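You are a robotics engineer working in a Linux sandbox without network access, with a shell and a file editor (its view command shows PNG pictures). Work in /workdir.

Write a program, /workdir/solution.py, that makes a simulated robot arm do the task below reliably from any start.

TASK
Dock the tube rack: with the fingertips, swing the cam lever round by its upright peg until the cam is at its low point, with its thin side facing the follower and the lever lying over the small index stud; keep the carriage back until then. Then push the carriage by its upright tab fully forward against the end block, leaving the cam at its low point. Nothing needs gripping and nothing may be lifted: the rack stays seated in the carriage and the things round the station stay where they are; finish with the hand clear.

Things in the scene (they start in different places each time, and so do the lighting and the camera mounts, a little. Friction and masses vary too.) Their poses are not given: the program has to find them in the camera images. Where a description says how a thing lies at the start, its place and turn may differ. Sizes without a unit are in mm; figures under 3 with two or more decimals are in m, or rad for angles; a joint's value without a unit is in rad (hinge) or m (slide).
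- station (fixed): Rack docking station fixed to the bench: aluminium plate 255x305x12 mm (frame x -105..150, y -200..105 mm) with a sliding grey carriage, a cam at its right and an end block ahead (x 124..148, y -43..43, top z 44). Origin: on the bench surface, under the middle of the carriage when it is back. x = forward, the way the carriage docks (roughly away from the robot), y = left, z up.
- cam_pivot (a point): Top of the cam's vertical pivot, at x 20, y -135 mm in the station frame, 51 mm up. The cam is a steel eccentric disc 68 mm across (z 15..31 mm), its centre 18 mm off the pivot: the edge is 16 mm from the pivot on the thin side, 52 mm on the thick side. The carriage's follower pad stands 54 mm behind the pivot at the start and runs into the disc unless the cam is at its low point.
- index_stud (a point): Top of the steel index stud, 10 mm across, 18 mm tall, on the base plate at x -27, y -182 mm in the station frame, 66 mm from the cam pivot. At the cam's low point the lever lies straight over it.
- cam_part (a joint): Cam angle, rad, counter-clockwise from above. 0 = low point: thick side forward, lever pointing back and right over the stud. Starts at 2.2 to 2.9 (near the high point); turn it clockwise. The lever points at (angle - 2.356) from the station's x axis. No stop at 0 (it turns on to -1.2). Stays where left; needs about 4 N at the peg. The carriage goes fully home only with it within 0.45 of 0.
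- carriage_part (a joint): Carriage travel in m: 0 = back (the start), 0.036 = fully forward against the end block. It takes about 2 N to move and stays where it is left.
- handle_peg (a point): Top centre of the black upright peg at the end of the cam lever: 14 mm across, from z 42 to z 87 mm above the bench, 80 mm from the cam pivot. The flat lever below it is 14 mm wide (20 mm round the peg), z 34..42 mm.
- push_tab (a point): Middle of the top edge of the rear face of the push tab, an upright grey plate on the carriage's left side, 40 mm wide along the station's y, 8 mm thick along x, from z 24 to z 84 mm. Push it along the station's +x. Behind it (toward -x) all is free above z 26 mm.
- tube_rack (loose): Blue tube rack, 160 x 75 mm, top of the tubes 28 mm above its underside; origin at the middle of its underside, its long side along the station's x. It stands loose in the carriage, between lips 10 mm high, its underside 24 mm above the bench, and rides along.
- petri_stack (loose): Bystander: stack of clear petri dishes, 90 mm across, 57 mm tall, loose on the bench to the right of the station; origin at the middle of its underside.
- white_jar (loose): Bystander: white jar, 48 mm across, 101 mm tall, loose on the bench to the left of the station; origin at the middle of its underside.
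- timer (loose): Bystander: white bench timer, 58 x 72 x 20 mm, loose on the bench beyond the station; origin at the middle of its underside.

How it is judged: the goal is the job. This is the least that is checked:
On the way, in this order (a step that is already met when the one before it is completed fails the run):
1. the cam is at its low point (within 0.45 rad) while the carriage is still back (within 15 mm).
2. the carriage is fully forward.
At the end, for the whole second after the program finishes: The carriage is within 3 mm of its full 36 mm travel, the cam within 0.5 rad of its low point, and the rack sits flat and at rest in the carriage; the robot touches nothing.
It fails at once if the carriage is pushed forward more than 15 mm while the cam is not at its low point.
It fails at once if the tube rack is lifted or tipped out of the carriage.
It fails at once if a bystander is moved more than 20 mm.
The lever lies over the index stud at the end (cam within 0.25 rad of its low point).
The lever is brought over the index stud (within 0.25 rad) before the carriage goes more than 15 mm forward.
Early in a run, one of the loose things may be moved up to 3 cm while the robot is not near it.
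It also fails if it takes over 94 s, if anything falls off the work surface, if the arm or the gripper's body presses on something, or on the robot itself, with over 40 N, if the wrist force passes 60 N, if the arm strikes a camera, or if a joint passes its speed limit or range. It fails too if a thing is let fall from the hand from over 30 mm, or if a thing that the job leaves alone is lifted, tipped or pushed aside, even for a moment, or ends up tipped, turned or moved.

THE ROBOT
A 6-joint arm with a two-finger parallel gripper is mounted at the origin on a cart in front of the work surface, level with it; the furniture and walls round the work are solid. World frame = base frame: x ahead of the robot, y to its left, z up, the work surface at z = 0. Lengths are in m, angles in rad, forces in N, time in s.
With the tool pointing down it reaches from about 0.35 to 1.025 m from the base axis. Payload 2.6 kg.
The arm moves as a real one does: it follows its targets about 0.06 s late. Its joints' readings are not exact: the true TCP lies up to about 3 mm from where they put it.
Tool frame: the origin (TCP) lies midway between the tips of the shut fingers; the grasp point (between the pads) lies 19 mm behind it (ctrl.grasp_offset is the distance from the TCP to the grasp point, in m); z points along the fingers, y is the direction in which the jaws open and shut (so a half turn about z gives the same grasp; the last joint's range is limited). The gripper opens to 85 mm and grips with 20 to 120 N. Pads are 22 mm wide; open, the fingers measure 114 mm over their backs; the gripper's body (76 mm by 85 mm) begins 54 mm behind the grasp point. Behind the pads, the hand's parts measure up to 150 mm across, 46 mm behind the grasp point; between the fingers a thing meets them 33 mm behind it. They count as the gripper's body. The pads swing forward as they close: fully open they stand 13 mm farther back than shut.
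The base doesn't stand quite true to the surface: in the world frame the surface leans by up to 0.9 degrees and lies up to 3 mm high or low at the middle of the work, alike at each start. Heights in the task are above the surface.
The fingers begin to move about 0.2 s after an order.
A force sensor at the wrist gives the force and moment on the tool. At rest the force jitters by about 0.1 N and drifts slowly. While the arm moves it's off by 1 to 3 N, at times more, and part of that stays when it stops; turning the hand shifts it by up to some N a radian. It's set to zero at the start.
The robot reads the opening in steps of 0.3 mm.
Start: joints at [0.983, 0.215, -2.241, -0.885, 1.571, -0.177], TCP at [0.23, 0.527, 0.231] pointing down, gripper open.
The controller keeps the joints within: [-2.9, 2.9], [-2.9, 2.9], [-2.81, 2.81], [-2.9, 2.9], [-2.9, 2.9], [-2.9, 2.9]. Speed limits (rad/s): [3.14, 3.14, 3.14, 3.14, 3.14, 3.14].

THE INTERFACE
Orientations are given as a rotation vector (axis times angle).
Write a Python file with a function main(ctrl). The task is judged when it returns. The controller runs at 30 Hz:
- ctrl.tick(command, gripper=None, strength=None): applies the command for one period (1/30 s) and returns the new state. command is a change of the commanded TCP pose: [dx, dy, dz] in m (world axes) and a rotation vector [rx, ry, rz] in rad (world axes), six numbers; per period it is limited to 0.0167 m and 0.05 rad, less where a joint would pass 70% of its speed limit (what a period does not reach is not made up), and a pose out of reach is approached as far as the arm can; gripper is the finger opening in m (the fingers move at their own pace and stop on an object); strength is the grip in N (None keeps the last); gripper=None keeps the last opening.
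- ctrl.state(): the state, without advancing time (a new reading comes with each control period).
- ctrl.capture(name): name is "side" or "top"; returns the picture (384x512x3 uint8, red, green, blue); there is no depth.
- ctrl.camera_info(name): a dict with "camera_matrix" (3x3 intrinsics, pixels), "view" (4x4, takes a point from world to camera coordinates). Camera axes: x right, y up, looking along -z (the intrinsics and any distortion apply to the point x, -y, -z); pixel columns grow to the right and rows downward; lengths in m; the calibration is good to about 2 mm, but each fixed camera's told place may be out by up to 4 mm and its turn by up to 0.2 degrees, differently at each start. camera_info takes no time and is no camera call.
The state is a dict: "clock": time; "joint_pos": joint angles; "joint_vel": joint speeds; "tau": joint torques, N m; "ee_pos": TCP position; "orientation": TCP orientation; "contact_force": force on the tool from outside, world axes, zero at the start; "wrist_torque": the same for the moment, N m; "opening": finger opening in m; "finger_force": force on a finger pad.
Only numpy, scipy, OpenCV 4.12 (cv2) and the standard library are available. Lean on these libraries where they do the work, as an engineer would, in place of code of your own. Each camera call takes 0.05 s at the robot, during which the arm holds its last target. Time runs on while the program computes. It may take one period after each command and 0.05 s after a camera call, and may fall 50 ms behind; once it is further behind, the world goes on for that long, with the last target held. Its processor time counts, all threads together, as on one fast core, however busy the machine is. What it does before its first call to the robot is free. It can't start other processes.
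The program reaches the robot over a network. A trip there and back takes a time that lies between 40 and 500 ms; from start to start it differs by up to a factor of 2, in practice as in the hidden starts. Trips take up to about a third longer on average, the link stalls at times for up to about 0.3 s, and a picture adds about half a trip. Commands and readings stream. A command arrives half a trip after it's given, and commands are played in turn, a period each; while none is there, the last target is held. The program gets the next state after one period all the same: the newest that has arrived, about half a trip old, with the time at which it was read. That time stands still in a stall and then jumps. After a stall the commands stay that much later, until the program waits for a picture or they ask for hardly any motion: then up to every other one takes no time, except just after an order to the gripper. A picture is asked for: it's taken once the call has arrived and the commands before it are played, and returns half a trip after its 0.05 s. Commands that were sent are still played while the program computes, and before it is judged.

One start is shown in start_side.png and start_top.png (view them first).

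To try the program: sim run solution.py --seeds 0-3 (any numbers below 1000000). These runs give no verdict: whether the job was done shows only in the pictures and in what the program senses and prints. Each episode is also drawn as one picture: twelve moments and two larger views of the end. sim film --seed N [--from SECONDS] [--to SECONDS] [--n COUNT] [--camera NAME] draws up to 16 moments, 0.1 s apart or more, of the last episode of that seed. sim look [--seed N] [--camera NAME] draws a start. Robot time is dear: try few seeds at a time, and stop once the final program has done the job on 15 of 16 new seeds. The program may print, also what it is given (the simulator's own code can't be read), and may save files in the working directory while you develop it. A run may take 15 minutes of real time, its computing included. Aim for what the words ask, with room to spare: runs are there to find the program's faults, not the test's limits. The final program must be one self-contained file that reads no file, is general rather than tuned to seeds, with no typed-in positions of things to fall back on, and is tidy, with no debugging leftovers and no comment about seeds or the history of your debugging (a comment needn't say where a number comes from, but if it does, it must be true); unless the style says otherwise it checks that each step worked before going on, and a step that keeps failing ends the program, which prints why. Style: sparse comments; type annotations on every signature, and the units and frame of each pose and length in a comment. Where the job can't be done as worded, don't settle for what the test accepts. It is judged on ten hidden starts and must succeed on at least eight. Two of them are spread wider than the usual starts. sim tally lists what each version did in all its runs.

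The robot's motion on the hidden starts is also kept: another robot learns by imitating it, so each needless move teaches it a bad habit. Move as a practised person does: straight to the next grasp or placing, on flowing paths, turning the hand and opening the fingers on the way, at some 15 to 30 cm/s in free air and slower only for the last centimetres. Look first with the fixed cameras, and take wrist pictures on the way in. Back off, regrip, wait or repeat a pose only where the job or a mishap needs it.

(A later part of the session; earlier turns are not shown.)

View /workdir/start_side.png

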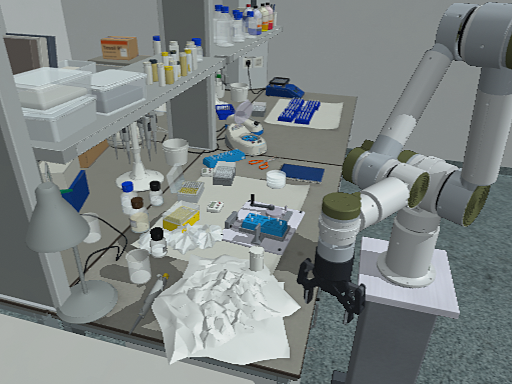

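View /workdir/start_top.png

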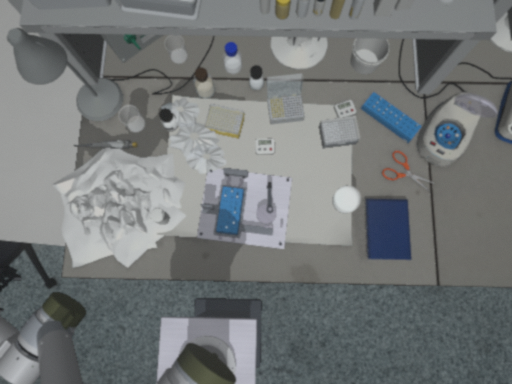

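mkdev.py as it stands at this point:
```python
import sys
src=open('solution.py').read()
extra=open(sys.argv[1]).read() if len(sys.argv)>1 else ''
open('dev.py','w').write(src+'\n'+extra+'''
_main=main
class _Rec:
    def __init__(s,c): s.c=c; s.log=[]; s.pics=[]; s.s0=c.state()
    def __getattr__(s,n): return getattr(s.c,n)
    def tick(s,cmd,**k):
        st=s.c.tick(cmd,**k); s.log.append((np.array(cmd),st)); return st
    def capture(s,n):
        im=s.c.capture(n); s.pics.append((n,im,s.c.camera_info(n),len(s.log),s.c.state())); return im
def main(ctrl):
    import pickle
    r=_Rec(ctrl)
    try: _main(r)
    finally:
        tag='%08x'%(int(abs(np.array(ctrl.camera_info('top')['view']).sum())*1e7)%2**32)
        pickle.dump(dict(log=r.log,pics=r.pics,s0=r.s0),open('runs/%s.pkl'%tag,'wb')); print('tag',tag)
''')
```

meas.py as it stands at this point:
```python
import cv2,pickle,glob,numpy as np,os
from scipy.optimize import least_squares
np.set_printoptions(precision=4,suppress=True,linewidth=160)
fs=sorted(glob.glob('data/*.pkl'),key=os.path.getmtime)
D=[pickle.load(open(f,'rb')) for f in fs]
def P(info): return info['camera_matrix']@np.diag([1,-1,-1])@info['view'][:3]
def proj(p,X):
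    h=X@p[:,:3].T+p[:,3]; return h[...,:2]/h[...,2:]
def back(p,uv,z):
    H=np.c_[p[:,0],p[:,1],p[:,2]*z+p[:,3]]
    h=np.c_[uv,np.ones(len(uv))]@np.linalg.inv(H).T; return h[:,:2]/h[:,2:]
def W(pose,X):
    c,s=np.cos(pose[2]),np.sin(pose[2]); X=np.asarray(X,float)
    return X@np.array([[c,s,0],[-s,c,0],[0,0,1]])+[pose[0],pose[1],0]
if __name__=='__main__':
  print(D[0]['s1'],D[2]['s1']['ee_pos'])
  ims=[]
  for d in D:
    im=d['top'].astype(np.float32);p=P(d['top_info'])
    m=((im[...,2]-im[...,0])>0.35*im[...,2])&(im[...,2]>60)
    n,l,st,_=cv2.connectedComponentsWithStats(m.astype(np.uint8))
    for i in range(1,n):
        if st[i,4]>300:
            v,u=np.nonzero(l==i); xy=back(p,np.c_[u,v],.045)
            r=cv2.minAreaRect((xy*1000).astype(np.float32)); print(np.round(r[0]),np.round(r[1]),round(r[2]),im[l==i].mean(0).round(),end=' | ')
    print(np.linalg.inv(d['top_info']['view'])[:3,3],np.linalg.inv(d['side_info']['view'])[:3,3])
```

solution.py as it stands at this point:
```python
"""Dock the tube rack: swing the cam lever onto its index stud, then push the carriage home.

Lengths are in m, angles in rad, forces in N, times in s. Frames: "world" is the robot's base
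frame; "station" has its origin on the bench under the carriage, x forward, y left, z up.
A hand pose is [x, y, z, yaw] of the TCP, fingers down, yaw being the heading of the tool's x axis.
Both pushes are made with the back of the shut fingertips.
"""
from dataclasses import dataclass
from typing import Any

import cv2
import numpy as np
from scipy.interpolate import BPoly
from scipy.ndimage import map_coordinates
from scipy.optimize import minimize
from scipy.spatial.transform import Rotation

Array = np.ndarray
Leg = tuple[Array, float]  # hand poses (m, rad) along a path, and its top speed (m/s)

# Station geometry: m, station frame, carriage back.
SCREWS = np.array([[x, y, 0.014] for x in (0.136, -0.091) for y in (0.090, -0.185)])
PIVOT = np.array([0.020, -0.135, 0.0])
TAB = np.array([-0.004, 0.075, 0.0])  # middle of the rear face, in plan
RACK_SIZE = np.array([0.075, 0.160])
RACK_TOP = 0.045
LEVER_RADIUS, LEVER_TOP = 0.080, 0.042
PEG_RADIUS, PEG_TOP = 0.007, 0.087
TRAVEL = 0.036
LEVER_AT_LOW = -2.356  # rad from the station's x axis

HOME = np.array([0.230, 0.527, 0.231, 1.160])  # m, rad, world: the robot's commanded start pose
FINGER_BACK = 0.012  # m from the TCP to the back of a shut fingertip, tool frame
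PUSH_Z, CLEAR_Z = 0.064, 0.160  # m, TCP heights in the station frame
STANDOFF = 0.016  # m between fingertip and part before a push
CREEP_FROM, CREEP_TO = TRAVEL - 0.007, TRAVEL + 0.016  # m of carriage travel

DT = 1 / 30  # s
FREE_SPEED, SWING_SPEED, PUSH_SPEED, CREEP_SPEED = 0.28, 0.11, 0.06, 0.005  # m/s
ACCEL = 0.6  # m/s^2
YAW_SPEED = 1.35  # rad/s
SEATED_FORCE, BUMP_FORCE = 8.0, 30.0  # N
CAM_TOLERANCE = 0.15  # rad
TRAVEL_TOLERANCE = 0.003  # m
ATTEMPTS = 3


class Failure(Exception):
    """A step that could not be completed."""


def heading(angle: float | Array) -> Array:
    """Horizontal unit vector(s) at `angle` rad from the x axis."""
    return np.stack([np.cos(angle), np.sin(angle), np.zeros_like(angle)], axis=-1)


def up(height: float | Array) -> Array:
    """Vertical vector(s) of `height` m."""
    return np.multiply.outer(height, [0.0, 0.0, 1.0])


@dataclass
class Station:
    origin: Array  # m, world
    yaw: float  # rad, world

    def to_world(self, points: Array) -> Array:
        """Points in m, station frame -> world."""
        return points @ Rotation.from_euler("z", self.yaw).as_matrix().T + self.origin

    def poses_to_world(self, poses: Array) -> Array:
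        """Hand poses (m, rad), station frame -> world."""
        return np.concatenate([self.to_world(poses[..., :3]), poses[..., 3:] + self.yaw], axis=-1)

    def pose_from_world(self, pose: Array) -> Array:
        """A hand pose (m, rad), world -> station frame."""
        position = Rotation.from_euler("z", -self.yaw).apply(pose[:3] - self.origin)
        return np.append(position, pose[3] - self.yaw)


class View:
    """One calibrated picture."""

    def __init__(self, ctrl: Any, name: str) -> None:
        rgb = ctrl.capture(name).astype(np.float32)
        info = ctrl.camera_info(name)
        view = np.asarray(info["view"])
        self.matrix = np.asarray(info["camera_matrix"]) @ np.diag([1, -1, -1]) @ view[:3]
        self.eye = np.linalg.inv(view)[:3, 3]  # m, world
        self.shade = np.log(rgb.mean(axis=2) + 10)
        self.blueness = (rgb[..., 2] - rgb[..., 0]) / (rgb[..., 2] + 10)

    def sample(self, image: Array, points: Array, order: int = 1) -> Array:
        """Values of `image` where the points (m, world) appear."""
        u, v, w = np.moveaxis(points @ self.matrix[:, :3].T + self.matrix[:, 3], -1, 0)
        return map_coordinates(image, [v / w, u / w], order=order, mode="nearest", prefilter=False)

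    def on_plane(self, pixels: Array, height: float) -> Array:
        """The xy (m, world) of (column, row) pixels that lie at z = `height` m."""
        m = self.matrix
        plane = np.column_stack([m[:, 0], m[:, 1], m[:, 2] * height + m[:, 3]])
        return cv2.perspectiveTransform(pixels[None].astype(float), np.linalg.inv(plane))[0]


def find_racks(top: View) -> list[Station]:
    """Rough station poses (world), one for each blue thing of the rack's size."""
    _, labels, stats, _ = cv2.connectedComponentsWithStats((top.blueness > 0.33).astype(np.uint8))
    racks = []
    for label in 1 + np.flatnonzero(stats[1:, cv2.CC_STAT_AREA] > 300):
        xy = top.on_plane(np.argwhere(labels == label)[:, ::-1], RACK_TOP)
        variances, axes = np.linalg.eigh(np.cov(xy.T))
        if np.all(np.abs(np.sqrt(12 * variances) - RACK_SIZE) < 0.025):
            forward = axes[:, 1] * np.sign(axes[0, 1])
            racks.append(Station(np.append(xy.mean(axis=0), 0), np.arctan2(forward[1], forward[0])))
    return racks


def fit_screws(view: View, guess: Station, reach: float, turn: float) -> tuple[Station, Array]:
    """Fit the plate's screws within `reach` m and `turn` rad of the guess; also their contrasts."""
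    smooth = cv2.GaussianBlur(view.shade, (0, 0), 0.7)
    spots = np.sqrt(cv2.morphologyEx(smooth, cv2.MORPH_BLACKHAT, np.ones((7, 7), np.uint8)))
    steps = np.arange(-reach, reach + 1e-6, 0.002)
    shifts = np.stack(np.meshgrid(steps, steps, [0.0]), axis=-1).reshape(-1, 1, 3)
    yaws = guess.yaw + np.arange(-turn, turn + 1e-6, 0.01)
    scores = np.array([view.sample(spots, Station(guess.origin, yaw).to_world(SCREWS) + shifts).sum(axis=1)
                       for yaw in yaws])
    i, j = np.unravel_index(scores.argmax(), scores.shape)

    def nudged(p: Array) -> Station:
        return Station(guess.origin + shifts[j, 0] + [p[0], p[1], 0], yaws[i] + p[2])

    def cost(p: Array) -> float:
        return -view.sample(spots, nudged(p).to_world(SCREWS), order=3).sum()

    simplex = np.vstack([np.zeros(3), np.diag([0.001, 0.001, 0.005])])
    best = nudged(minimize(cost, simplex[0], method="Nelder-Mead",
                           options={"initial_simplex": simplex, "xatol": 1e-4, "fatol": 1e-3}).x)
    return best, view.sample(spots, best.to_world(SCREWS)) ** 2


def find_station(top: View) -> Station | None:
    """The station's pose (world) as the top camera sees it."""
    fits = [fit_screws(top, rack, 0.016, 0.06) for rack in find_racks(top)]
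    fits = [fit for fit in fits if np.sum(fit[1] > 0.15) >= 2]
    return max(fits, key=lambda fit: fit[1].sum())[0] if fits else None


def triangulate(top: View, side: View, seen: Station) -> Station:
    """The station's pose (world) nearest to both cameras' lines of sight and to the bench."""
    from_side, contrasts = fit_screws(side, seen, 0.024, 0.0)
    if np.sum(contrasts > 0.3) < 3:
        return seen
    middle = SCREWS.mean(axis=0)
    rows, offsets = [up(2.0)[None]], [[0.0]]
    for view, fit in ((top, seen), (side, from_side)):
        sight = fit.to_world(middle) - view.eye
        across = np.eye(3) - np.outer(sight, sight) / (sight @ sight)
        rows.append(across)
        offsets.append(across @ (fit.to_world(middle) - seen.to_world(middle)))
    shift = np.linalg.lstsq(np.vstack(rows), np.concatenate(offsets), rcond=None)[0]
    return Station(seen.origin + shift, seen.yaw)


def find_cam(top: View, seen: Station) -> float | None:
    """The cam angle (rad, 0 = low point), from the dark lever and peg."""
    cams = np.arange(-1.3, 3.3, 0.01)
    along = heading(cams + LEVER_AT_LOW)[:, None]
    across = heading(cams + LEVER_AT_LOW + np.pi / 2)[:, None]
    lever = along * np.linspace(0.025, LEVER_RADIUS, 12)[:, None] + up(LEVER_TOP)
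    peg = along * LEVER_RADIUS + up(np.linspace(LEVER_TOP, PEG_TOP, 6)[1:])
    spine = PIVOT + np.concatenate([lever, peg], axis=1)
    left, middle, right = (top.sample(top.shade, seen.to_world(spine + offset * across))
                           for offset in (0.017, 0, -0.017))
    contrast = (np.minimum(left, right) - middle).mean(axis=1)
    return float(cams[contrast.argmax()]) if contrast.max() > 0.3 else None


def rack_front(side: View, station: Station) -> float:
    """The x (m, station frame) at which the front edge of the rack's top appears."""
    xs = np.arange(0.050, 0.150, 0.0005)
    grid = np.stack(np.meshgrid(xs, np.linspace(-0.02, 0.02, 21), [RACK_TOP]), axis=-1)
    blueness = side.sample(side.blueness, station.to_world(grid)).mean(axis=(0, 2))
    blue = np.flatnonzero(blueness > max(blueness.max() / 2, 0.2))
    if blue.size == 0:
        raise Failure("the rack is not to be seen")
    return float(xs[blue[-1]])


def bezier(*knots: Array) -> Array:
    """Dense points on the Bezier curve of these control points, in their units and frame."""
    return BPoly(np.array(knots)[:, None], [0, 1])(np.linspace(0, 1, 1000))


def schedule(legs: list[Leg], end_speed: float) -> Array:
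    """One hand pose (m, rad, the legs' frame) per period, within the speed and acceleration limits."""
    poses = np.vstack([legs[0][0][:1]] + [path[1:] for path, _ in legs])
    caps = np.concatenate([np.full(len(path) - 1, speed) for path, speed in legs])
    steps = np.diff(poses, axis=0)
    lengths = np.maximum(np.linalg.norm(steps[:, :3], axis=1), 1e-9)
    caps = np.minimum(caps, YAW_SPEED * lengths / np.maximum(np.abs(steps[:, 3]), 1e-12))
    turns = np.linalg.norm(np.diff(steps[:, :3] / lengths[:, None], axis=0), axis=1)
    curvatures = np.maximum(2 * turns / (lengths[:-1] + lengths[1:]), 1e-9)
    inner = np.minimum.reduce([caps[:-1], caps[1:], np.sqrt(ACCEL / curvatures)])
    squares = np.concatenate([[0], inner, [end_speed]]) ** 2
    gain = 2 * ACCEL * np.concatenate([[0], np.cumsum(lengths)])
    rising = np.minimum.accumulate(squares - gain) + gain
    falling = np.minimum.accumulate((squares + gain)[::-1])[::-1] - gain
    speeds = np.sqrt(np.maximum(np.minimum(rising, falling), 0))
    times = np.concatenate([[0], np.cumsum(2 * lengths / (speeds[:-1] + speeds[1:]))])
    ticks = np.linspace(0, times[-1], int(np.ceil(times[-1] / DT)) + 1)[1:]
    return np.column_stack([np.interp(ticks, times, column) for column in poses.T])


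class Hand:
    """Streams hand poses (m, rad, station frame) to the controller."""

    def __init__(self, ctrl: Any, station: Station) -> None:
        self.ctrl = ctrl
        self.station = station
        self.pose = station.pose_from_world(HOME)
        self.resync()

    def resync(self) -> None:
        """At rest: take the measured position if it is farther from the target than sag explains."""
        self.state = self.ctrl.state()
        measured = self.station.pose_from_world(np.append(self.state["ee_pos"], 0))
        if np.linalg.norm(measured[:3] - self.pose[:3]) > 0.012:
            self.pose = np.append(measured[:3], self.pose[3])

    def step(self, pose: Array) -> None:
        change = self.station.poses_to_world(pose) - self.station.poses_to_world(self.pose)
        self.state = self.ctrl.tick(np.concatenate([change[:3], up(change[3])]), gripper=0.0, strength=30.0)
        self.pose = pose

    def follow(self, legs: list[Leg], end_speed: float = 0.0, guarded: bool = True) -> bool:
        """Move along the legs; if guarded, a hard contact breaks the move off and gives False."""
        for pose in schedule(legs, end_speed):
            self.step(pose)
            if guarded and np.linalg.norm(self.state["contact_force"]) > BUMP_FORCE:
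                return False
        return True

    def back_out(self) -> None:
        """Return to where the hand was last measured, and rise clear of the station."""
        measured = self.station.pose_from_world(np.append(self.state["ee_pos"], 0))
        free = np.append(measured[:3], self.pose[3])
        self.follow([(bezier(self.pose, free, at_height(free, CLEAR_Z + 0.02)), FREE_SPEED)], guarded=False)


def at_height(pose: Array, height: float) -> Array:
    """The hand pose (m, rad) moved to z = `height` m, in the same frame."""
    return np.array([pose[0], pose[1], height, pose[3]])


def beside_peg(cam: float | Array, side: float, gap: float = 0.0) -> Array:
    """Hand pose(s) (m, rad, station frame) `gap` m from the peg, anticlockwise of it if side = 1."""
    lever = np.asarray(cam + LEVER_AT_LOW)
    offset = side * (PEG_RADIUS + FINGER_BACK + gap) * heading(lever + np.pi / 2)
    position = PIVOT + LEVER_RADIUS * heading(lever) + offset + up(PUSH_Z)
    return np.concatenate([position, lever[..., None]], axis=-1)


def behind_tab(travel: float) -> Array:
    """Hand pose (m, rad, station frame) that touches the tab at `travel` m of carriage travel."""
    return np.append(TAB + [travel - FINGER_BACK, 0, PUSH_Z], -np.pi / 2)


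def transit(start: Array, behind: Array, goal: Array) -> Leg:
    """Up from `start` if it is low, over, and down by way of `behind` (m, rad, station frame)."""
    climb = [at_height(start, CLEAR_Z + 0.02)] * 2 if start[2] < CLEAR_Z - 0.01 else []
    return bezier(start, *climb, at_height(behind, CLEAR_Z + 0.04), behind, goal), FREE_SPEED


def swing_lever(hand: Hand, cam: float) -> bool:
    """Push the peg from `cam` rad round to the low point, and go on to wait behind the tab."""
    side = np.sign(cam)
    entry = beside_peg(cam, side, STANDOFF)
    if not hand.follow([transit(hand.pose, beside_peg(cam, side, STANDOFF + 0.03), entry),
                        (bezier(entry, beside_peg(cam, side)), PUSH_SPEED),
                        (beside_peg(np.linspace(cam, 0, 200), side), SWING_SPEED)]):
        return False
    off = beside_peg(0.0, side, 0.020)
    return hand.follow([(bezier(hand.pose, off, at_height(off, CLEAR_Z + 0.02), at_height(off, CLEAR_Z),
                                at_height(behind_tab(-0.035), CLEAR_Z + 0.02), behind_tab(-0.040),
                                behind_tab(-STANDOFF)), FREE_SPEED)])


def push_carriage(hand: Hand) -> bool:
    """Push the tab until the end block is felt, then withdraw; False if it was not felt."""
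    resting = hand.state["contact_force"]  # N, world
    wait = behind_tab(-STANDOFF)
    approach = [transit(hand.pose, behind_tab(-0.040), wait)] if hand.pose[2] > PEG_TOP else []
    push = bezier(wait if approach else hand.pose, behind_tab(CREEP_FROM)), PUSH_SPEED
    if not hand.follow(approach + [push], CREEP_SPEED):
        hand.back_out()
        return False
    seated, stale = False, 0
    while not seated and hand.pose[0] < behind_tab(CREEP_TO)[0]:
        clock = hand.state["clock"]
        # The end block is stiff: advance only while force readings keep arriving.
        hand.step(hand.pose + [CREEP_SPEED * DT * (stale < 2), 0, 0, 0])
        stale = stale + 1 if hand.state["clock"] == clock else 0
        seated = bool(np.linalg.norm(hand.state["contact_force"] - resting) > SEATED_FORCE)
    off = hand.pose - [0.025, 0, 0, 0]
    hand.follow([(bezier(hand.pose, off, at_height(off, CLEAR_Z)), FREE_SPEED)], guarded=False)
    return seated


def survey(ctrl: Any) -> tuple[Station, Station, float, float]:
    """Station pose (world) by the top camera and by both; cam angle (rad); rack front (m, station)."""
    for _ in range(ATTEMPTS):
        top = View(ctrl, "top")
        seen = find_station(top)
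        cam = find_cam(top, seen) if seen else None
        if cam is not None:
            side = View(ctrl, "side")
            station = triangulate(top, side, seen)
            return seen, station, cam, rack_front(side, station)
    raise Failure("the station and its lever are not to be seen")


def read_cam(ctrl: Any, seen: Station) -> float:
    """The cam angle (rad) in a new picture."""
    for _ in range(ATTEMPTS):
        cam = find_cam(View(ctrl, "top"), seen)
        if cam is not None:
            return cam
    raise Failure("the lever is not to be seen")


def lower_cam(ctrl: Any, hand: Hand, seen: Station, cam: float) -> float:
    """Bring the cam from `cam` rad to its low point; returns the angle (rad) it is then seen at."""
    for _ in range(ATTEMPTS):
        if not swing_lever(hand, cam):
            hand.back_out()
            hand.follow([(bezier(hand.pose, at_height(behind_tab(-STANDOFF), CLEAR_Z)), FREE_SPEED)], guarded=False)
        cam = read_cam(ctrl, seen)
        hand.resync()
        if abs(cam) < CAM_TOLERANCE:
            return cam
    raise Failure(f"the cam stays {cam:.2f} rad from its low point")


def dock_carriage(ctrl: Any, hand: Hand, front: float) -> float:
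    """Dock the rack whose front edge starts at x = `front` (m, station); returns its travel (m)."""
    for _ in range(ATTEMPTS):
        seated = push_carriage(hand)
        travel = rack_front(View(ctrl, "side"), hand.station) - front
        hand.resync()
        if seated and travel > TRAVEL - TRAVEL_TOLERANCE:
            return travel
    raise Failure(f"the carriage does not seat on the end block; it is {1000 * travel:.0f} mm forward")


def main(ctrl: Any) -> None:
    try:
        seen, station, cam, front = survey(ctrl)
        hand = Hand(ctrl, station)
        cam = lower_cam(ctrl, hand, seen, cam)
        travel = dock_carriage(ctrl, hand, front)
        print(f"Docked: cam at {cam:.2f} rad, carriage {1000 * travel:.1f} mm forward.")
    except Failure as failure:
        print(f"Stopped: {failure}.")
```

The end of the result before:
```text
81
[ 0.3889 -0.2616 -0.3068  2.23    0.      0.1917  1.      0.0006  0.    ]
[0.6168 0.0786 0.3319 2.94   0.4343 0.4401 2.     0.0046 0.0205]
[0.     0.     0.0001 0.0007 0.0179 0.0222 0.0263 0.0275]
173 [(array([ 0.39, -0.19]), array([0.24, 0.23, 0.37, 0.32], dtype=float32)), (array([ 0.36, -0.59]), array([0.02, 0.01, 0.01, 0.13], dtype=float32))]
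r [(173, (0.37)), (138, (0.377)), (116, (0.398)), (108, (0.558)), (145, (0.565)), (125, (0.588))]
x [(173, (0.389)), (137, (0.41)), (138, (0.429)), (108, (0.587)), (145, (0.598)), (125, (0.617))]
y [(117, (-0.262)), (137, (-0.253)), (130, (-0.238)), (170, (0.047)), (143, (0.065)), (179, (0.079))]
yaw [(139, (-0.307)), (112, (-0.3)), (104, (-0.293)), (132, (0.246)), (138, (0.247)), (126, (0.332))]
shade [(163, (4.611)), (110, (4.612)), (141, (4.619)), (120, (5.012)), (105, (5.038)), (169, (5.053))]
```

```bash
cd /workdir; python3 mkdev.py; sim run dev.py --seeds 173,138,125,117 | grep -v drawn; python3 ana.py 4
```

View /workdir/p.png

```text
seed 173: ran (14.07 s)
  peaks (forces smoothed over 0.04 s; joint_speed as a share of its limit): {'wrist_N': 15.82, 'joint_speed': 0.42}
  printed:
    Docked: cam at -0.09 rad, carriage 36.5 mm forward.
    tag 00011388
seed 138: ran (13.27 s)
  peaks (forces smoothed over 0.04 s; joint_speed as a share of its limit): {'wrist_N': 17.3, 'joint_speed': 0.44}
  printed:
    Docked: cam at 0.00 rad, carriage 35.0 mm forward.
    tag 0011ef8a
seed 125: ran (15.37 s)
  peaks (forces smoothed over 0.04 s; joint_speed as a share of its limit): {'wrist_N': 19.42, 'joint_speed': 0.42}
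  printed:
    Docked: cam at -0.10 rad, carriage 37.0 mm forward.
    tag 0007c8ec
seed 117: ran (15.12 s)
  peaks (forces smoothed over 0.04 s; joint_speed as a share of its limit): {'wrist_N': 22.43, 'joint_speed': 0.4}
  printed:
    Docked: cam at -0.11 rad, carriage 37.0 mm forward.
    tag 000910f6
4 run
00011388 st [ 405. -212.   -0.] -0.00 cam0 2.86 lag 10 swingF 8 stop x 23.4 y 71.9 z 64.6 pushF 4.4 peak 16 creep 1.1s q3 -2.81 q6 1.35 pics 4
      end-of-swing act-cmd [ 0.7  0.3 -2.8] along -0.3 cam -0.09 fuse [-2.4  0.7 -0.4]
0011ef8a st [ 442. -150.   -0.] 0.22 cam0 2.28 lag 8 swingF 9 stop x 19.0 y 74.0 z 64.3 pushF 5.4 peak 19 creep 1.2s q3 -2.81 q6 1.31 pics 4
      end-of-swing act-cmd [ 0.2 -1.6 -1.1] along -1.3 cam 0.00 fuse [ 0.7  1.  -0.4]
000910f6 st [ 495. -248.   -0.] -0.07 cam0 2.32 lag 9 swingF 7 stop x 22.6 y 75.0 z 64.2 pushF 3.9 peak 23 creep 2.3s q3 -2.66 q6 1.49 pics 4
      end-of-swing act-cmd [ 1.3 -0.1 -2.1] along -1.0 cam -0.11 fuse [-0.3  1.2 -0.5]
0007c8ec st [591. -78.  -1.] -0.16 cam0 2.42 lag 6 swingF 5 stop x 29.0 y 75.1 z 64.1 pushF 4.5 peak 20 creep 3.6s q3 -2.51 q6 1.86 pics 4
      end-of-swing act-cmd [ 2.3 -1.  -0.5] along -2.4 cam -0.10 fuse [-5.5  2.4 -1.2]
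```

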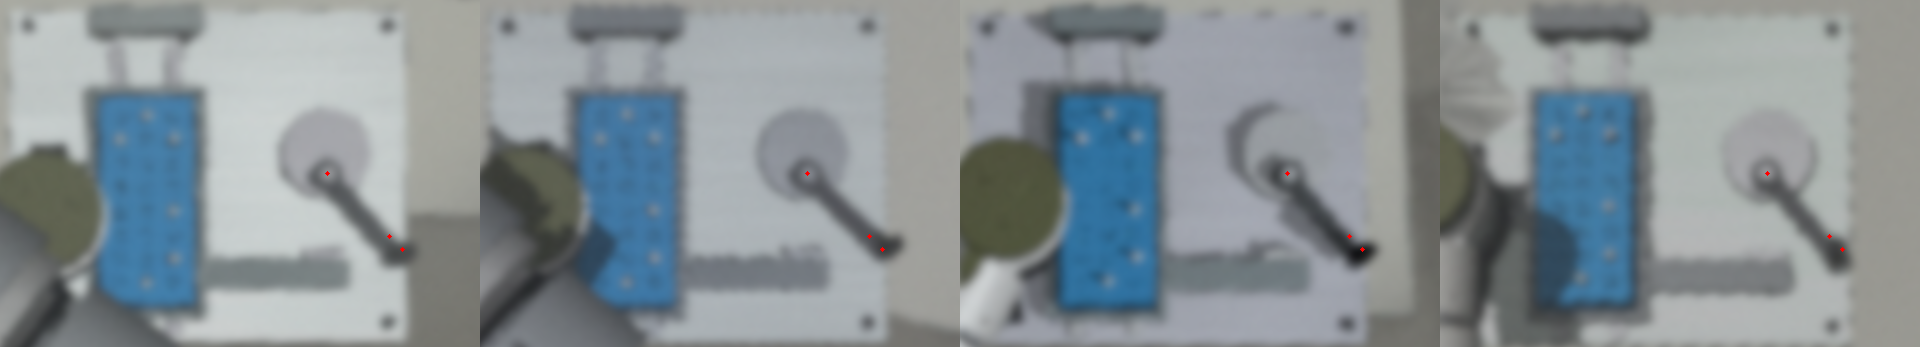

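```bash
cd /workdir; cat > kin.py <<'E'
import pickle,glob,numpy as np
from scipy.optimize import least_squares
from scipy.spatial.transform import Rotation as R
np.set_printoptions(precision=4,suppress=True,linewidth=200)
L=[s for f in glob.glob('runs/*.pkl') for c,s in pickle.load(open(f,'rb'))['log']]
q=np.array([s['joint_pos'] for s in L]);p=np.array([s['ee_pos'] for s in L])
def fk(a,q):
    a2=q[:,1];a3=q[:,1]+a[7]*q[:,2];a4=a3+a[8]*q[:,3]
    r=a[0]*np.sin(a2)+a[1]*np.sin(a3)+a[2]*np.sin(a4)+a[3]*np.cos(a4); z=a[4]+a[0]*np.cos(a2)+a[1]*np.cos(a3)+a[2]*np.cos(a4)-a[3]*np.sin(a4)
    c,s=np.cos(q[:,0]),np.sin(q[:,0]); return np.c_[r*c-a[5]*s,r*s+a[5]*c,z]
for s3 in(1,-1):
  for s4 in(1,-1):
    f=least_squares(lambda a:(fk(np.r_[a,0,s3,s4],q)-p).ravel(),[.5,.5,.2,.3,.2,.1]); print(s3,s4,f.x,np.abs(f.fun).max())
for t in('00011388','0011ef8a'):
    print(t)
    for i,(c,s) in enumerate(pickle.load(open('runs/%s.pkl'%t,'rb'))['log']):
        if s['joint_pos'][2]<-2.76 and i%3==0: print(i,s['ee_pos'],round(np.hypot(*s['ee_pos'][:2]),4),s['joint_pos'])
E
python3 kin.py
```

```bash
cd /workdir; sim film --seed 173 --from 6 --to 10 --n 8
```

```text
1 1 [ 0.4606 -0.102  -0.0459 -0.2033 -0.3499  0.1014] 0.29386285690708924
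1 -1 [ 1.9039 -0.0583 -0.3931 -0.7799 -0.8631  0.1014] 0.2342389127350757
-1 1 [0.4438 0.374  0.2344 0.2381 0.3252 0.1014] 0.0037435692282201116
-1 -1 [ 0.6134  1.4954 -0.1188  0.5102  0.5494  0.1014] 0.18549169806501956
00011388
60 [0.3493 0.131  0.2029] 0.3731 [ 0.0831 -0.1381 -2.7665 -1.0661  1.5708 -0.7414]
63 [0.3574 0.1043 0.1995] 0.3723 [ 0.0079 -0.1213 -2.775  -1.0919  1.5708 -0.7941]
66 [0.3628 0.0866 0.197 ] 0.373 [-0.0414 -0.1048 -2.7783 -1.1118  1.5708 -0.8283]
69 [0.3729 0.0534 0.1917] 0.3767 [-0.1308 -0.0643 -2.7794 -1.1535  1.5708 -0.8896]
72 [0.3775 0.0337 0.1874] 0.379 [-0.1821 -0.0347 -2.7793 -1.1803  1.5708 -0.9241]
75 [0.3846 0.0036 0.18  ] 0.3846 [-0.2578  0.0175 -2.7738 -1.2221  1.5708 -0.974 ]
237 [ 0.3656 -0.177   0.1115] 0.4062 [-0.7037  0.4974 -2.7968 -1.7401  1.5708  0.9702]
240 [ 0.3815 -0.1411  0.0653] 0.4068 [-0.6065  0.7573 -2.784  -1.9709  1.5708  0.968 ]
243 [ 0.3814 -0.1409  0.0651] 0.4065 [-0.6058  0.7572 -2.784  -1.9699  1.5701  0.9682]
246 [ 0.3813 -0.1405  0.0649] 0.4064 [-0.6052  0.7573 -2.7839 -1.9693  1.57    0.9684]
249 [ 0.3809 -0.1399  0.0643] 0.4058 [-0.6043  0.7571 -2.7839 -1.9664  1.5699  0.9693]
252 [ 0.3823 -0.1381  0.063 ] 0.4065 [-0.5985  0.7498 -2.7775 -1.9459  1.57    0.9751]
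255 [ 0.3888 -0.1387  0.0637] 0.4128 [-0.5907  0.7372 -2.7619 -1.9209  1.57    0.9824]
0011ef8a
222 [ 0.3932 -0.1185  0.1074] 0.4106 [-0.5426  0.5165 -2.7843 -1.7449  1.5709  0.892 ]
225 [ 0.3892 -0.1017  0.0903] 0.4023 [-0.5108  0.6252 -2.8057 -1.8674  1.5709  0.8803]
228 [ 0.3978 -0.0851  0.0647] 0.4068 [-0.463   0.7656 -2.7851 -1.9829  1.5708  0.8878]
231 [ 0.3978 -0.0848  0.0646] 0.4067 [-0.4624  0.7657 -2.7852 -1.9828  1.5708  0.888 ]
234 [ 0.3971 -0.084   0.0638] 0.4059 [-0.4612  0.7654 -2.7851 -1.9786  1.5707  0.8892]
237 [ 0.3983 -0.082   0.0625] 0.4066 [-0.4554  0.7587 -2.779  -1.9595  1.5707  0.8953]
240 [ 0.404  -0.0815  0.0634] 0.4122 [-0.4479  0.7475 -2.766  -1.9393  1.5707  0.9021]
```

```text
picture: /workdir/pics/part_0_173.png
```

View /workdir/pics/part_0_173.png

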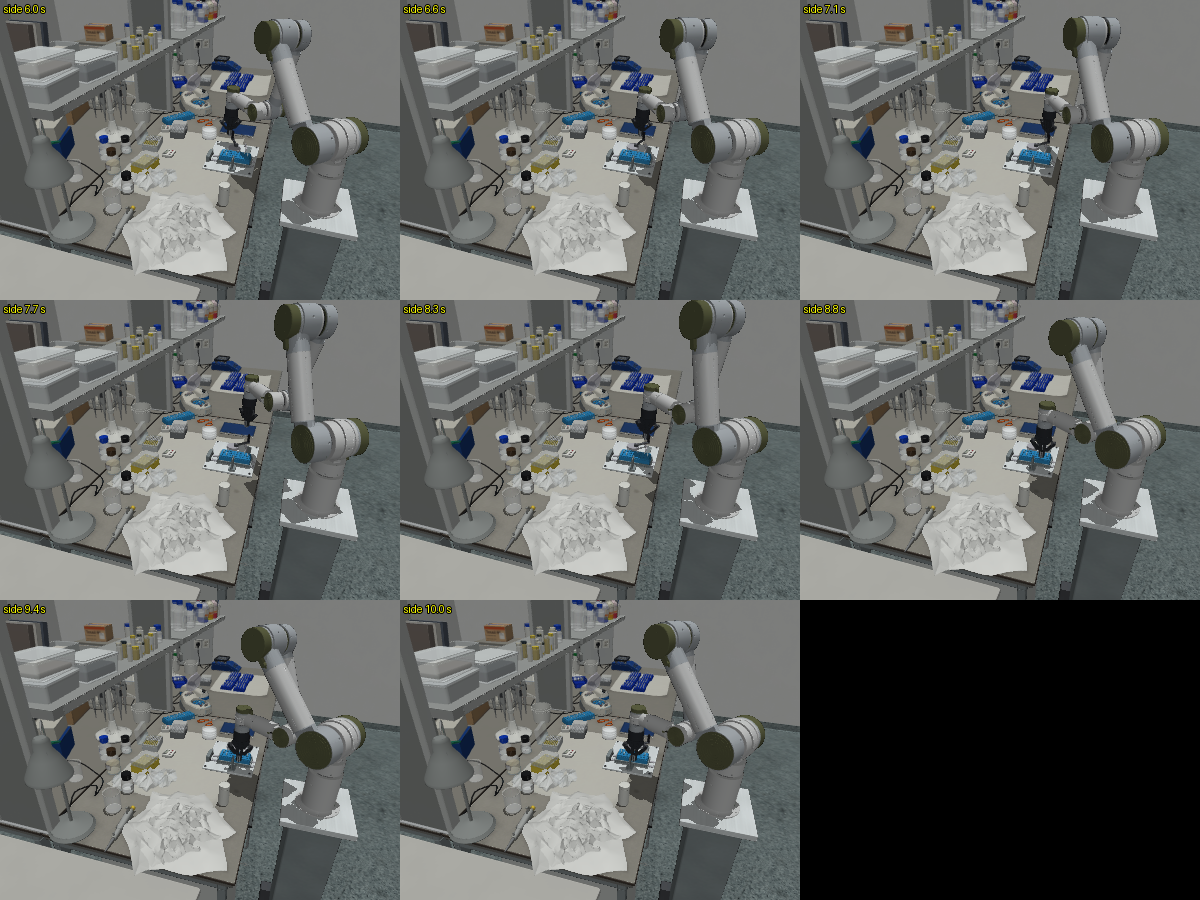

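```bash
cd /workdir; cat > kin2.py <<'E'
import pickle,glob,numpy as np
from scipy.optimize import least_squares
from scipy.spatial.transform import Rotation as R
np.set_printoptions(precision=4,suppress=True,linewidth=200)
def fk(q,a=None):
    a=A if a is None else a
    q=np.atleast_2d(q); Z=R.from_euler('z',q[:,0]); a2=q[:,1];a3=a2-q[:,2];a4=a3+q[:,3]
    R4=Z*R.from_euler('y',a4); R5=R4*R.from_euler('z',-(q[:,4]-np.pi/2)*S5)
    p=Z.apply(np.c_[a[0]*np.sin(a2)+a[1]*np.sin(a3),0*a2+a[5],a[4]+a[0]*np.cos(a2)+a[1]*np.cos(a3)])+R4.apply([0,0,a[2]])+R5.apply([a[3],0,0])
    return p,R5*R.from_euler('y',np.pi/2)*R.from_euler('z',q[:,5]+np.pi)
S5=1;A=np.array([.444,.374,.234,.3,.38,.1014])
if __name__=='__main__':
  L=[s for f in glob.glob('runs/*.pkl') for c,s in pickle.load(open(f,'rb'))['log']]
  q=np.array([s['joint_pos'] for s in L]);p=np.array([s['ee_pos'] for s in L]);o=R.from_rotvec([s['orientation'] for s in L])
  for S5 in(1,-1):
    f=least_squares(lambda a:(fk(q,a)[0]-p).ravel(),A); print(S5,f.x,np.abs(f.fun).max(),(fk(q,f.x)[1]*o.inv()).magnitude().max())
E
python3 kin2.py
cat > sd.py <<'E'
import pickle,glob,os,numpy as np,cv2,solution as S
from meas import D
np.set_printoptions(precision=2,suppress=True)
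class C:
    def __init__(s,d): s.d=d
    def capture(s,n): return s.d[n]
    def camera_info(s,n): return s.d[n+'_info']
ds=[D[8],D[3],D[10]]
r=pickle.load(open('runs/0007c8ec.pkl','rb'))['pics']; ds.append({'top':r[0][1],'top_info':r[0][2],'side':r[1][1],'side_info':r[1][2]})
T=[]
for d in ds:
    c=C(d);top=S.View(c,'top');side=S.View(c,'side');seen=S.find_station(top);s2,k=S.fit_screws(side,seen,.024,0.)
    print((s2.origin-seen.origin)*1e3,s2.yaw-seen.yaw,k)
    im=cv2.resize(d['side'][160:280,190:330,::-1],None,fx=6,fy=6,interpolation=cv2.INTER_CUBIC)
    for st,col in((seen,(0,255,0)),(s2,(0,0,255))):
        for X in st.to_world(np.r_[S.SCREWS,[[.02,-.135,.051],[0,.095,.084]]]):
            h=side.matrix@np.r_[X,1];cv2.circle(im,(round((h[0]/h[2]-190+.5)*6),round((h[1]/h[2]-160+.5)*6)),3,col,-1)
    T.append(im)
cv2.imwrite('p.png',np.vstack([np.hstack(T[:2]),np.hstack(T[2:])]))
E
python3 sd.py
```

View /workdir/p.png

```text
1 [0.4437 0.374  0.2345 0.1297 0.2169 0.1013] 0.005753307427352958 0.03288385199553578
-1 [0.4439 0.374  0.2344 0.2381 0.3252 0.1015] 4.718447854656915e-16 4.736223896287353e-13
[15.21 -3.71  0.  ] 0.0065223676231823124 [0.61 1.06 0.68 0.52]
[-7.04 10.28  0.  ] 0.0032617419257945923 [1.09 2.36 1.03 0.7 ]
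[-4.88 14.11  0.  ] 0.00863838520468152 [0.91 0.63 0.85 0.85]
[-13.9   15.47   0.  ] -0.005684923313836326 [0.15 1.89 0.54 0.41]
```

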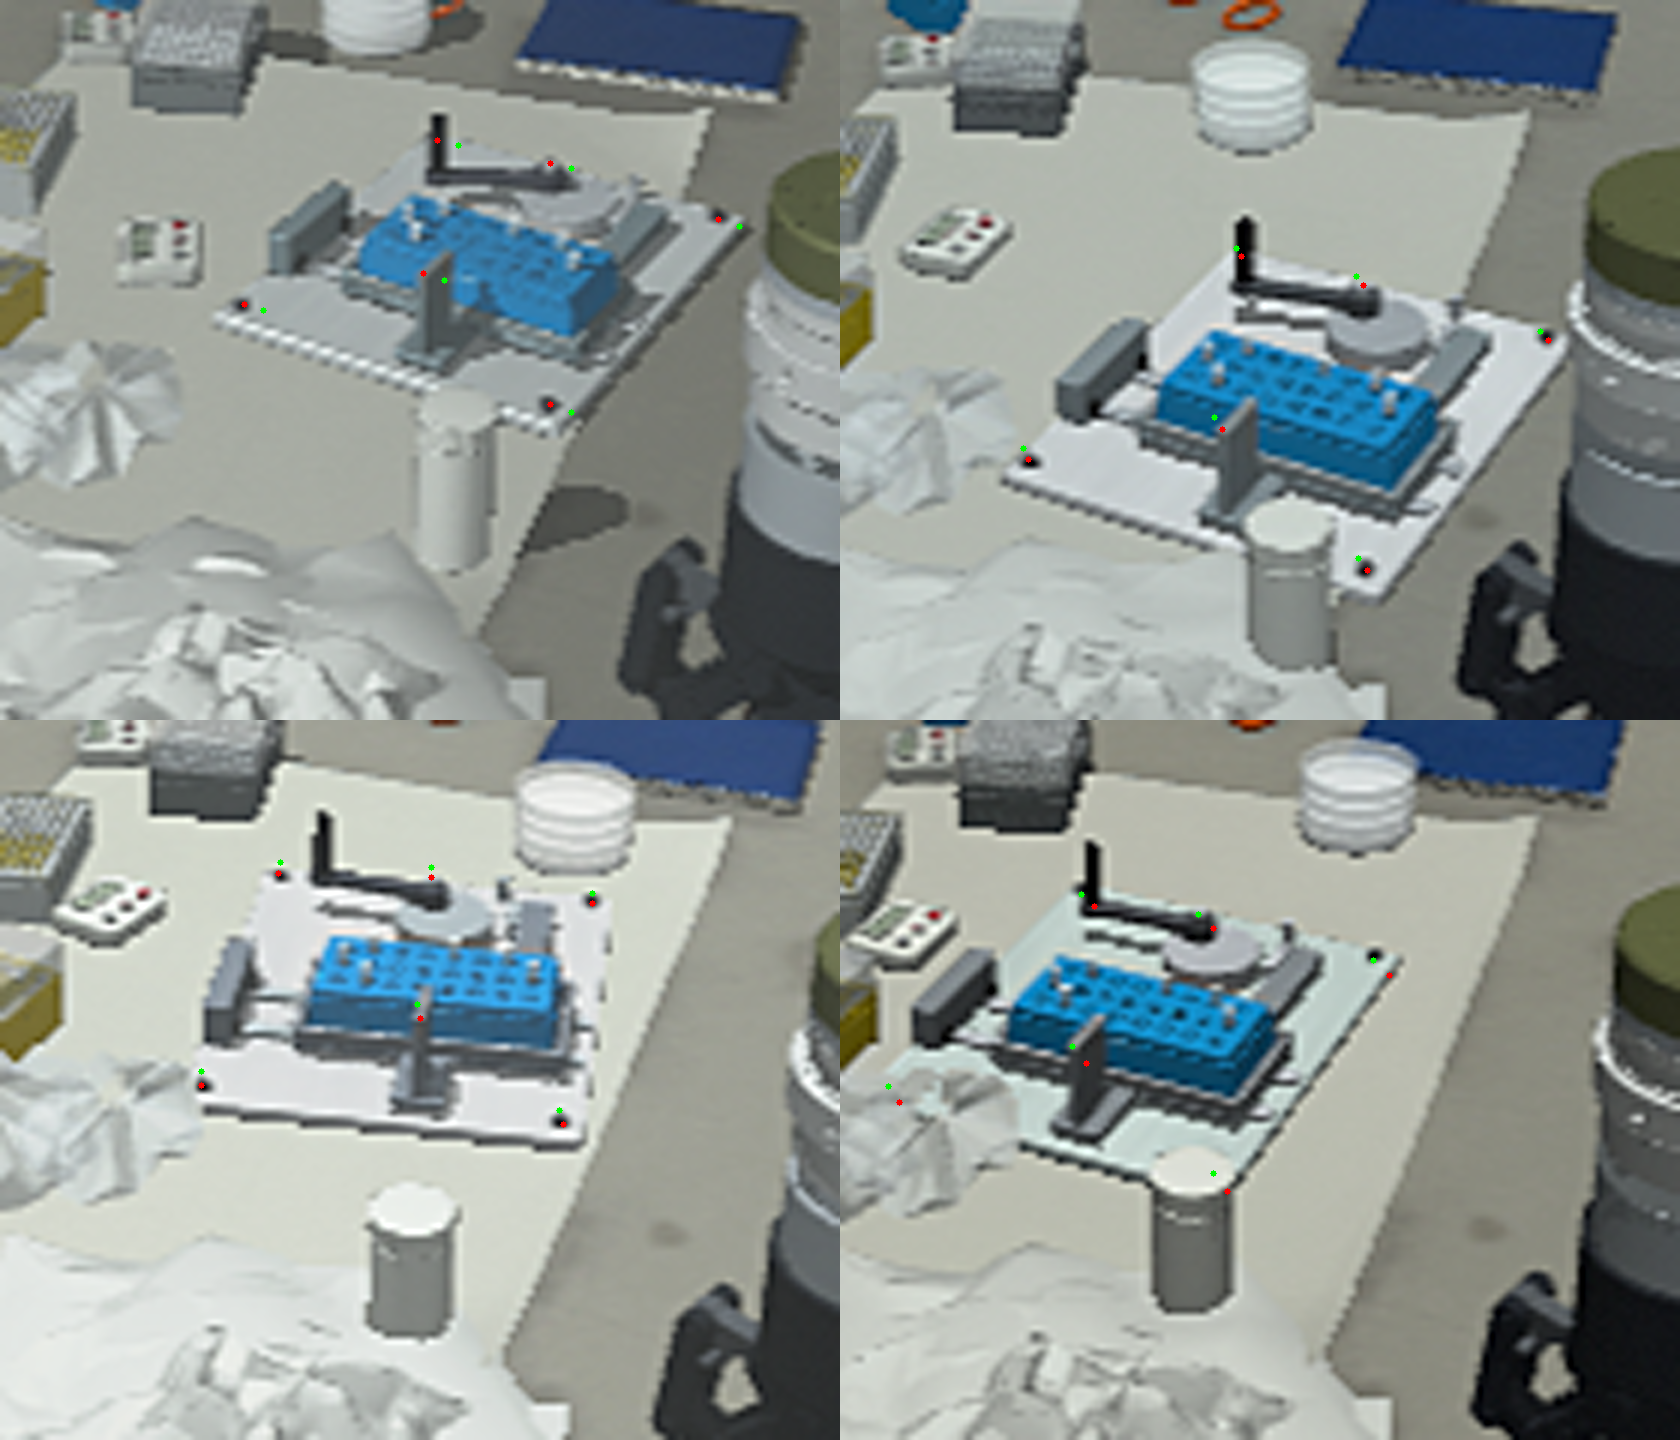

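```bash
cd /workdir; cp solution.py v1.py; python3 - <<'E'
s=open('solution.py').read()
a=s.index('def triangulate'); b=s.index('def find_cam')
s=s[:a]+s[b:]
a=s.index('def rack_front')
s=s[:a]+'''def blend_views(side: View, seen: Station, cam: float) -> Station:
    """The station's pose (world) halfway between the two cameras, compared at the black peg."""
    peg = seen.to_world(PIVOT + LEVER_RADIUS * heading(cam + LEVER_AT_LOW) + up(np.linspace(0.056, 0.076, 8)))
    sight = peg[0] - side.eye
    across = heading(np.arctan2(sight[1], sight[0]) + np.pi / 2)
    offsets = np.arange(-0.026, 0.026, 0.0005)  # m along `across`
    shade = side.sample(side.shade, peg + offsets[:, None, None] * across).mean(axis=1)
    dark = offsets[shade < (shade.min() + np.median(shade)) / 2]
    if np.median(shade) - shade.min() < 1.0 or np.ptp(dark) > 3 * PEG_RADIUS:
        return seen
    return Station(seen.origin + across * dark.mean() / 2, seen.yaw)


'''+s[a:]
s=s.replace("station = triangulate(top, side, seen)","station = blend_views(side, seen, cam)")
s=s.replace('''def fit_screws(view: View, guess: Station, reach: float, turn: float) -> tuple[Station, Array]:
    """Fit the plate's screws within `reach` m and `turn` rad of the guess; also their contrasts."""''','''def fit_screws(view: View, guess: Station) -> tuple[Station, Array]:
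    """The pose (world) near the guess that fits the plate's black screws, and their contrasts."""''')
s=s.replace("np.arange(-reach, reach + 1e-6, 0.002)","np.linspace(-0.016, 0.016, 17)").replace("np.arange(-turn, turn + 1e-6, 0.01)","np.linspace(-0.06, 0.06, 13)").replace("fit_screws(top, rack, 0.016, 0.06)","fit_screws(top, rack)")
s=s.replace('''    def pose_from_world(self, pose: Array) -> Array:
        """A hand pose (m, rad), world -> station frame."""
        position = Rotation.from_euler("z", -self.yaw).apply(pose[:3] - self.origin)
        return np.append(position, pose[3] - self.yaw)
''','''    def from_world(self, point: Array) -> Array:
        """A point in m, world -> station frame."""
        return Rotation.from_euler("z", -self.yaw).apply(point - self.origin)
''')
a=s.index('    def poses_to_world'); b=s.index('    def from_world'); s=s[:a]+s[b:]
a=s.index('class Hand:'); b=s.index('    def follow')
s=s[:a]+'''def tool_target(point: Array, yaw: float) -> tuple[Array, Rotation]:
    """TCP position and attitude for a hand pose (m, rad, world).

    Close to the base the hand leans outward about the contact height, to keep the elbow off its limit.
    """
    radius = np.hypot(point[0], point[1])
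    fold = np.hypot(np.sqrt(radius ** 2 - ARM_OFFSET ** 2) - WRIST_BACK, point[2] - SHOULDER_LEVEL)
    lean = 0.04 * np.logaddexp(0, (LEAST_FOLD - fold) / 0.009)
    outward = np.array([point[0], point[1], 0]) / radius
    attitude = Rotation.from_rotvec(lean * np.cross(up(1.0), outward)) * Rotation.from_euler("xz", [np.pi, yaw])
    return point + up(OVERLAP) + attitude.apply(up(OVERLAP)), attitude


class Hand:
    """Streams hand poses (m, rad, station frame) to the controller."""

    def __init__(self, ctrl: Any, station: Station) -> None:
        self.ctrl = ctrl
        self.station = station
        self.pose = np.append(station.from_world(HOME), HOME_YAW - station.yaw)
        self.tcp, self.attitude = tool_target(HOME, HOME_YAW)  # m, world: the controller's target
        self.resync(0.012)

    def measured(self) -> Array:
        """The hand pose (m, rad, station frame) at the last reading."""
        error = self.station.from_world(self.state["ee_pos"]) - self.station.from_world(self.tcp)
        return self.pose + np.append(error, 0)

    def resync(self, sag: float = 0.007) -> None:
        """At rest: go on from the measured position if it is more than `sag` m from the target."""
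        self.state = self.ctrl.state()
        if np.linalg.norm(self.state["ee_pos"] - self.tcp) > sag:
            self.pose, self.tcp = self.measured(), np.array(self.state["ee_pos"])

    def step(self, pose: Array) -> None:
        """Command the hand pose (m, rad, station frame) for one period."""
        tcp, attitude = tool_target(self.station.to_world(pose[:3]), pose[3] + self.station.yaw)
        command = np.concatenate([tcp - self.tcp, (attitude * self.attitude.inv()).as_rotvec()])
        self.state = self.ctrl.tick(command, gripper=0.0, strength=30.0)
        self.pose, self.tcp, self.attitude = pose, tcp, attitude

'''+s[b:]
s=s.replace('''        measured = self.station.pose_from_world(np.append(self.state["ee_pos"], 0))
        free = np.append(measured[:3], self.pose[3])
''','''        free = self.measured()
''')
s=s.replace('''HOME = np.array([0.230, 0.527, 0.231, 1.160])  # m, rad, world: the robot's commanded start pose
FINGER_BACK = 0.012  # m from the TCP to the back of a shut fingertip, tool frame
PUSH_Z, CLEAR_Z = 0.064, 0.160  # m, TCP heights in the station frame
''','''HOME, HOME_YAW = np.array([0.230, 0.527, 0.231]), 1.160  # m, rad, world: the robot's start pose
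ARM_OFFSET, WRIST_BACK = 0.101, 0.234  # m in the arm's frame: base to arm plane, TCP back to joint 4
SHOULDER_LEVEL = 0.087  # m, world: TCP height at which joint 4 is level with the shoulder
LEAST_FOLD = 0.175  # m from shoulder to joint 4; the elbow's limit is at 0.152
FINGER_BACK = 0.012  # m from the TCP to the back of a shut fingertip, tool frame
OVERLAP = 0.020  # m by which the fingertips reach down past the top of the tab
PUSH_Z, CLEAR_Z = TAB_TOP - OVERLAP, 0.160  # m, TCP heights in the station frame
''')
s=s.replace('''RACK_SIZE = np''','''TAB_TOP = 0.084
RACK_SIZE = np''')
open('solution.py','w').write(s)
E
sed -i 's/^S5=1;A=.*/S5=-1;A=np.array([0.4439,0.374,0.2344,0.2381,0.3252,0.1015])/' kin2.py
cat > offl2.py <<'E'
import numpy as np,itertools,pickle,glob,os,solution as S,v1
from kin2 import fk,R
from meas import D
np.set_printoptions(precision=2,suppress=True,linewidth=200)
class C:
    def __init__(s,d): s.d=d
    def capture(s,n): return s.d[n]
    def camera_info(s,n): return s.d[n+'_info']
ds=list(D)
for f in sorted(glob.glob('runs/*.pkl'),key=os.path.getmtime)[5:9]:
    r=pickle.load(open(f,'rb'))['pics']; ds.append({'top':r[0][1],'top_info':r[0][2],'side':r[1][1],'side_info':r[1][2]})
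for d in ds:
    a=S.survey(C(d));b=v1.survey(C(d)); print('peg',(a[1].origin-a[0].origin)*1e3,'screws',(b[1].origin-b[0].origin)*1e3)
def ik(p,o,q):
    for _ in range(3):
        Q=q+np.vstack([np.zeros(6),1e-6*np.eye(6)]);P,O=fk(Q)
        J=np.c_[P[1:]-P[0],(O[1:]*O[0].inv()).as_rotvec()].T/1e-6
        q=q+np.linalg.solve(J,np.r_[p-P[0],(o*O[0].inv()).as_rotvec()])
    return q
class Sim:
    def __init__(s):
        s.q=[np.array([0.983,0.215,-2.241,-0.885,1.571,-0.177])];p,o=fk(s.q[0]);s.p,s.o=p[0],o[0];s.c=[];s.lean=0
    def state(s): return dict(ee_pos=s.p.copy(),contact_force=np.zeros(3),clock=len(s.q)/30)
    def tick(s,c,**k):
        s.p=s.p+c[:3];s.o=R.from_rotvec(c[3:])*s.o;s.q.append(ik(s.p,s.o,s.q[-1]));s.c.append(c);s.lean=max(s.lean,np.arccos(-s.o.as_matrix()[2,2]));return s.state()
for r,az,yaw in itertools.product((.41,.46,.65),(-.65,-.2,.25),(-.45,.45)):
    c=Sim();h=S.Hand(c,S.Station(r*S.heading(az),yaw));S.swing_lever(h,2.95 if yaw>0 else 2.2);S.push_carriage(h)
    q=np.array(c.q);cc=np.array(c.c)
    print(r,az,yaw,'q3 %.2f'%q[:,2].min(),'max|q|',abs(q).max(0),'speed share %.2f'%(abs(np.diff(q,axis=0)).max()*30/3.14),'rot/tick %.3f lean %.2f'%(np.linalg.norm(cc[:,3:],axis=1).max(),c.lean))
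E
python3 offl2.py
```

```text
peg [-0.59 -0.2   0.  ] screws [ 0.18 -1.54  0.58]
peg [2.04 0.6  0.  ] screws [ 0.59  2.17 -0.82]
peg [-0.24 -0.07  0.  ] screws [-0.   -1.24  0.49]
peg [-1.82 -0.46  0.  ] screws [-2.68  1.92 -0.84]
peg [3.02 0.79 0.  ] screws [ 2.66  0.97 -0.24]
peg [-1.09 -0.28  0.  ] screws [-1.   -0.27  0.07]
peg [0.74 0.15 0.  ] screws [ 0.87 -0.23  0.12]
peg [0.12 0.04 0.  ] screws [-0.51  0.01 -0.03]
peg [7.18 1.69 0.  ] screws [7.39 0.2  0.28]
peg [0.37 0.08 0.  ] screws [-0.05  0.79 -0.33]
peg [-0.48 -0.15  0.  ] screws [-1.02  2.71 -1.1 ]
peg [-0.96 -0.28  0.  ] screws [-0.38 -2.59  0.98]
peg [-2.09 -0.39  0.  ] screws [-2.44  0.65 -0.35]
peg [0.97 0.24 0.  ] screws [ 0.66  1.05 -0.38]
peg [-0.49 -0.11  0.  ] screws [-0.25  1.16 -0.49]
peg [-0.59 -0.19  0.  ] screws [-5.52  2.35 -1.21]
0.41 -0.65 -0.45 q3 -2.75 max|q| [1.31 0.7  2.75 1.83 1.57 1.49] speed share 0.44 rot/tick 0.044 lean 0.29
0.41 -0.65 0.45 q3 -2.73 max|q| [1.02 0.7  2.73 1.64 1.57 1.84] speed share 0.64 rot/tick 0.045 lean 0.43
0.41 -0.2 -0.45 q3 -2.75 max|q| [0.98 0.7  2.75 1.83 1.57 1.84] speed share 0.48 rot/tick 0.047 lean 0.20
0.41 -0.2 0.45 q3 -2.75 max|q| [0.98 0.69 2.75 1.72 1.57 1.47] speed share 0.51 rot/tick 0.044 lean 0.39
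0.41 0.25 -0.45 q3 -2.75 max|q| [0.98 0.7  2.75 1.83 1.57 2.34] speed share 0.67 rot/tick 0.047 lean 0.55
0.41 0.25 0.45 q3 -2.75 max|q| [0.98 0.7  2.75 1.83 1.57 1.49] speed share 0.44 rot/tick 0.045 lean 0.29
0.46 -0.65 -0.45 q3 -2.74 max|q| [1.25 0.7  2.74 1.83 1.57 1.55] speed share 0.40 rot/tick 0.044 lean 0.15
0.46 -0.65 0.45 q3 -2.75 max|q| [0.99 0.74 2.75 1.81 1.57 1.83] speed share 0.44 rot/tick 0.044 lean 0.20
0.46 -0.2 -0.45 q3 -2.72 max|q| [0.98 0.7  2.72 1.83 1.57 1.91] speed share 0.42 rot/tick 0.045 lean 0.02
0.46 -0.2 0.45 q3 -2.75 max|q| [0.98 0.72 2.75 1.83 1.57 1.45] speed share 0.42 rot/tick 0.044 lean 0.16
0.46 0.25 -0.45 q3 -2.75 max|q| [0.98 0.7  2.75 1.83 1.57 2.4 ] speed share 0.49 rot/tick 0.047 lean 0.36
0.46 0.25 0.45 q3 -2.74 max|q| [0.98 0.7  2.74 1.83 1.57 1.55] speed share 0.40 rot/tick 0.044 lean 0.07
0.65 -0.65 -0.45 q3 -2.71 max|q| [1.1  0.87 2.71 1.36 1.57 1.71] speed share 0.41 rot/tick 0.044 lean 0.01
0.65 -0.65 0.45 q3 -2.69 max|q| [0.98 0.97 2.69 1.44 1.57 1.79] speed share 0.44 rot/tick 0.045 lean 0.00
0.65 -0.2 -0.45 q3 -2.53 max|q| [0.98 0.8  2.53 1.35 1.57 2.12] speed share 0.43 rot/tick 0.045 lean 0.00
0.65 -0.2 0.45 q3 -2.48 max|q| [0.98 0.93 2.48 1.42 1.57 1.4 ] speed share 0.42 rot/tick 0.044 lean 0.00
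0.65 0.25 -0.45 q3 -2.47 max|q| [0.98 0.79 2.47 1.56 1.57 2.58] speed share 0.46 rot/tick 0.044 lean 0.00
0.65 0.25 0.45 q3 -2.31 max|q| [0.98 0.87 2.31 1.36 1.57 1.71] speed share 0.41 rot/tick 0.044 lean 0.00
```

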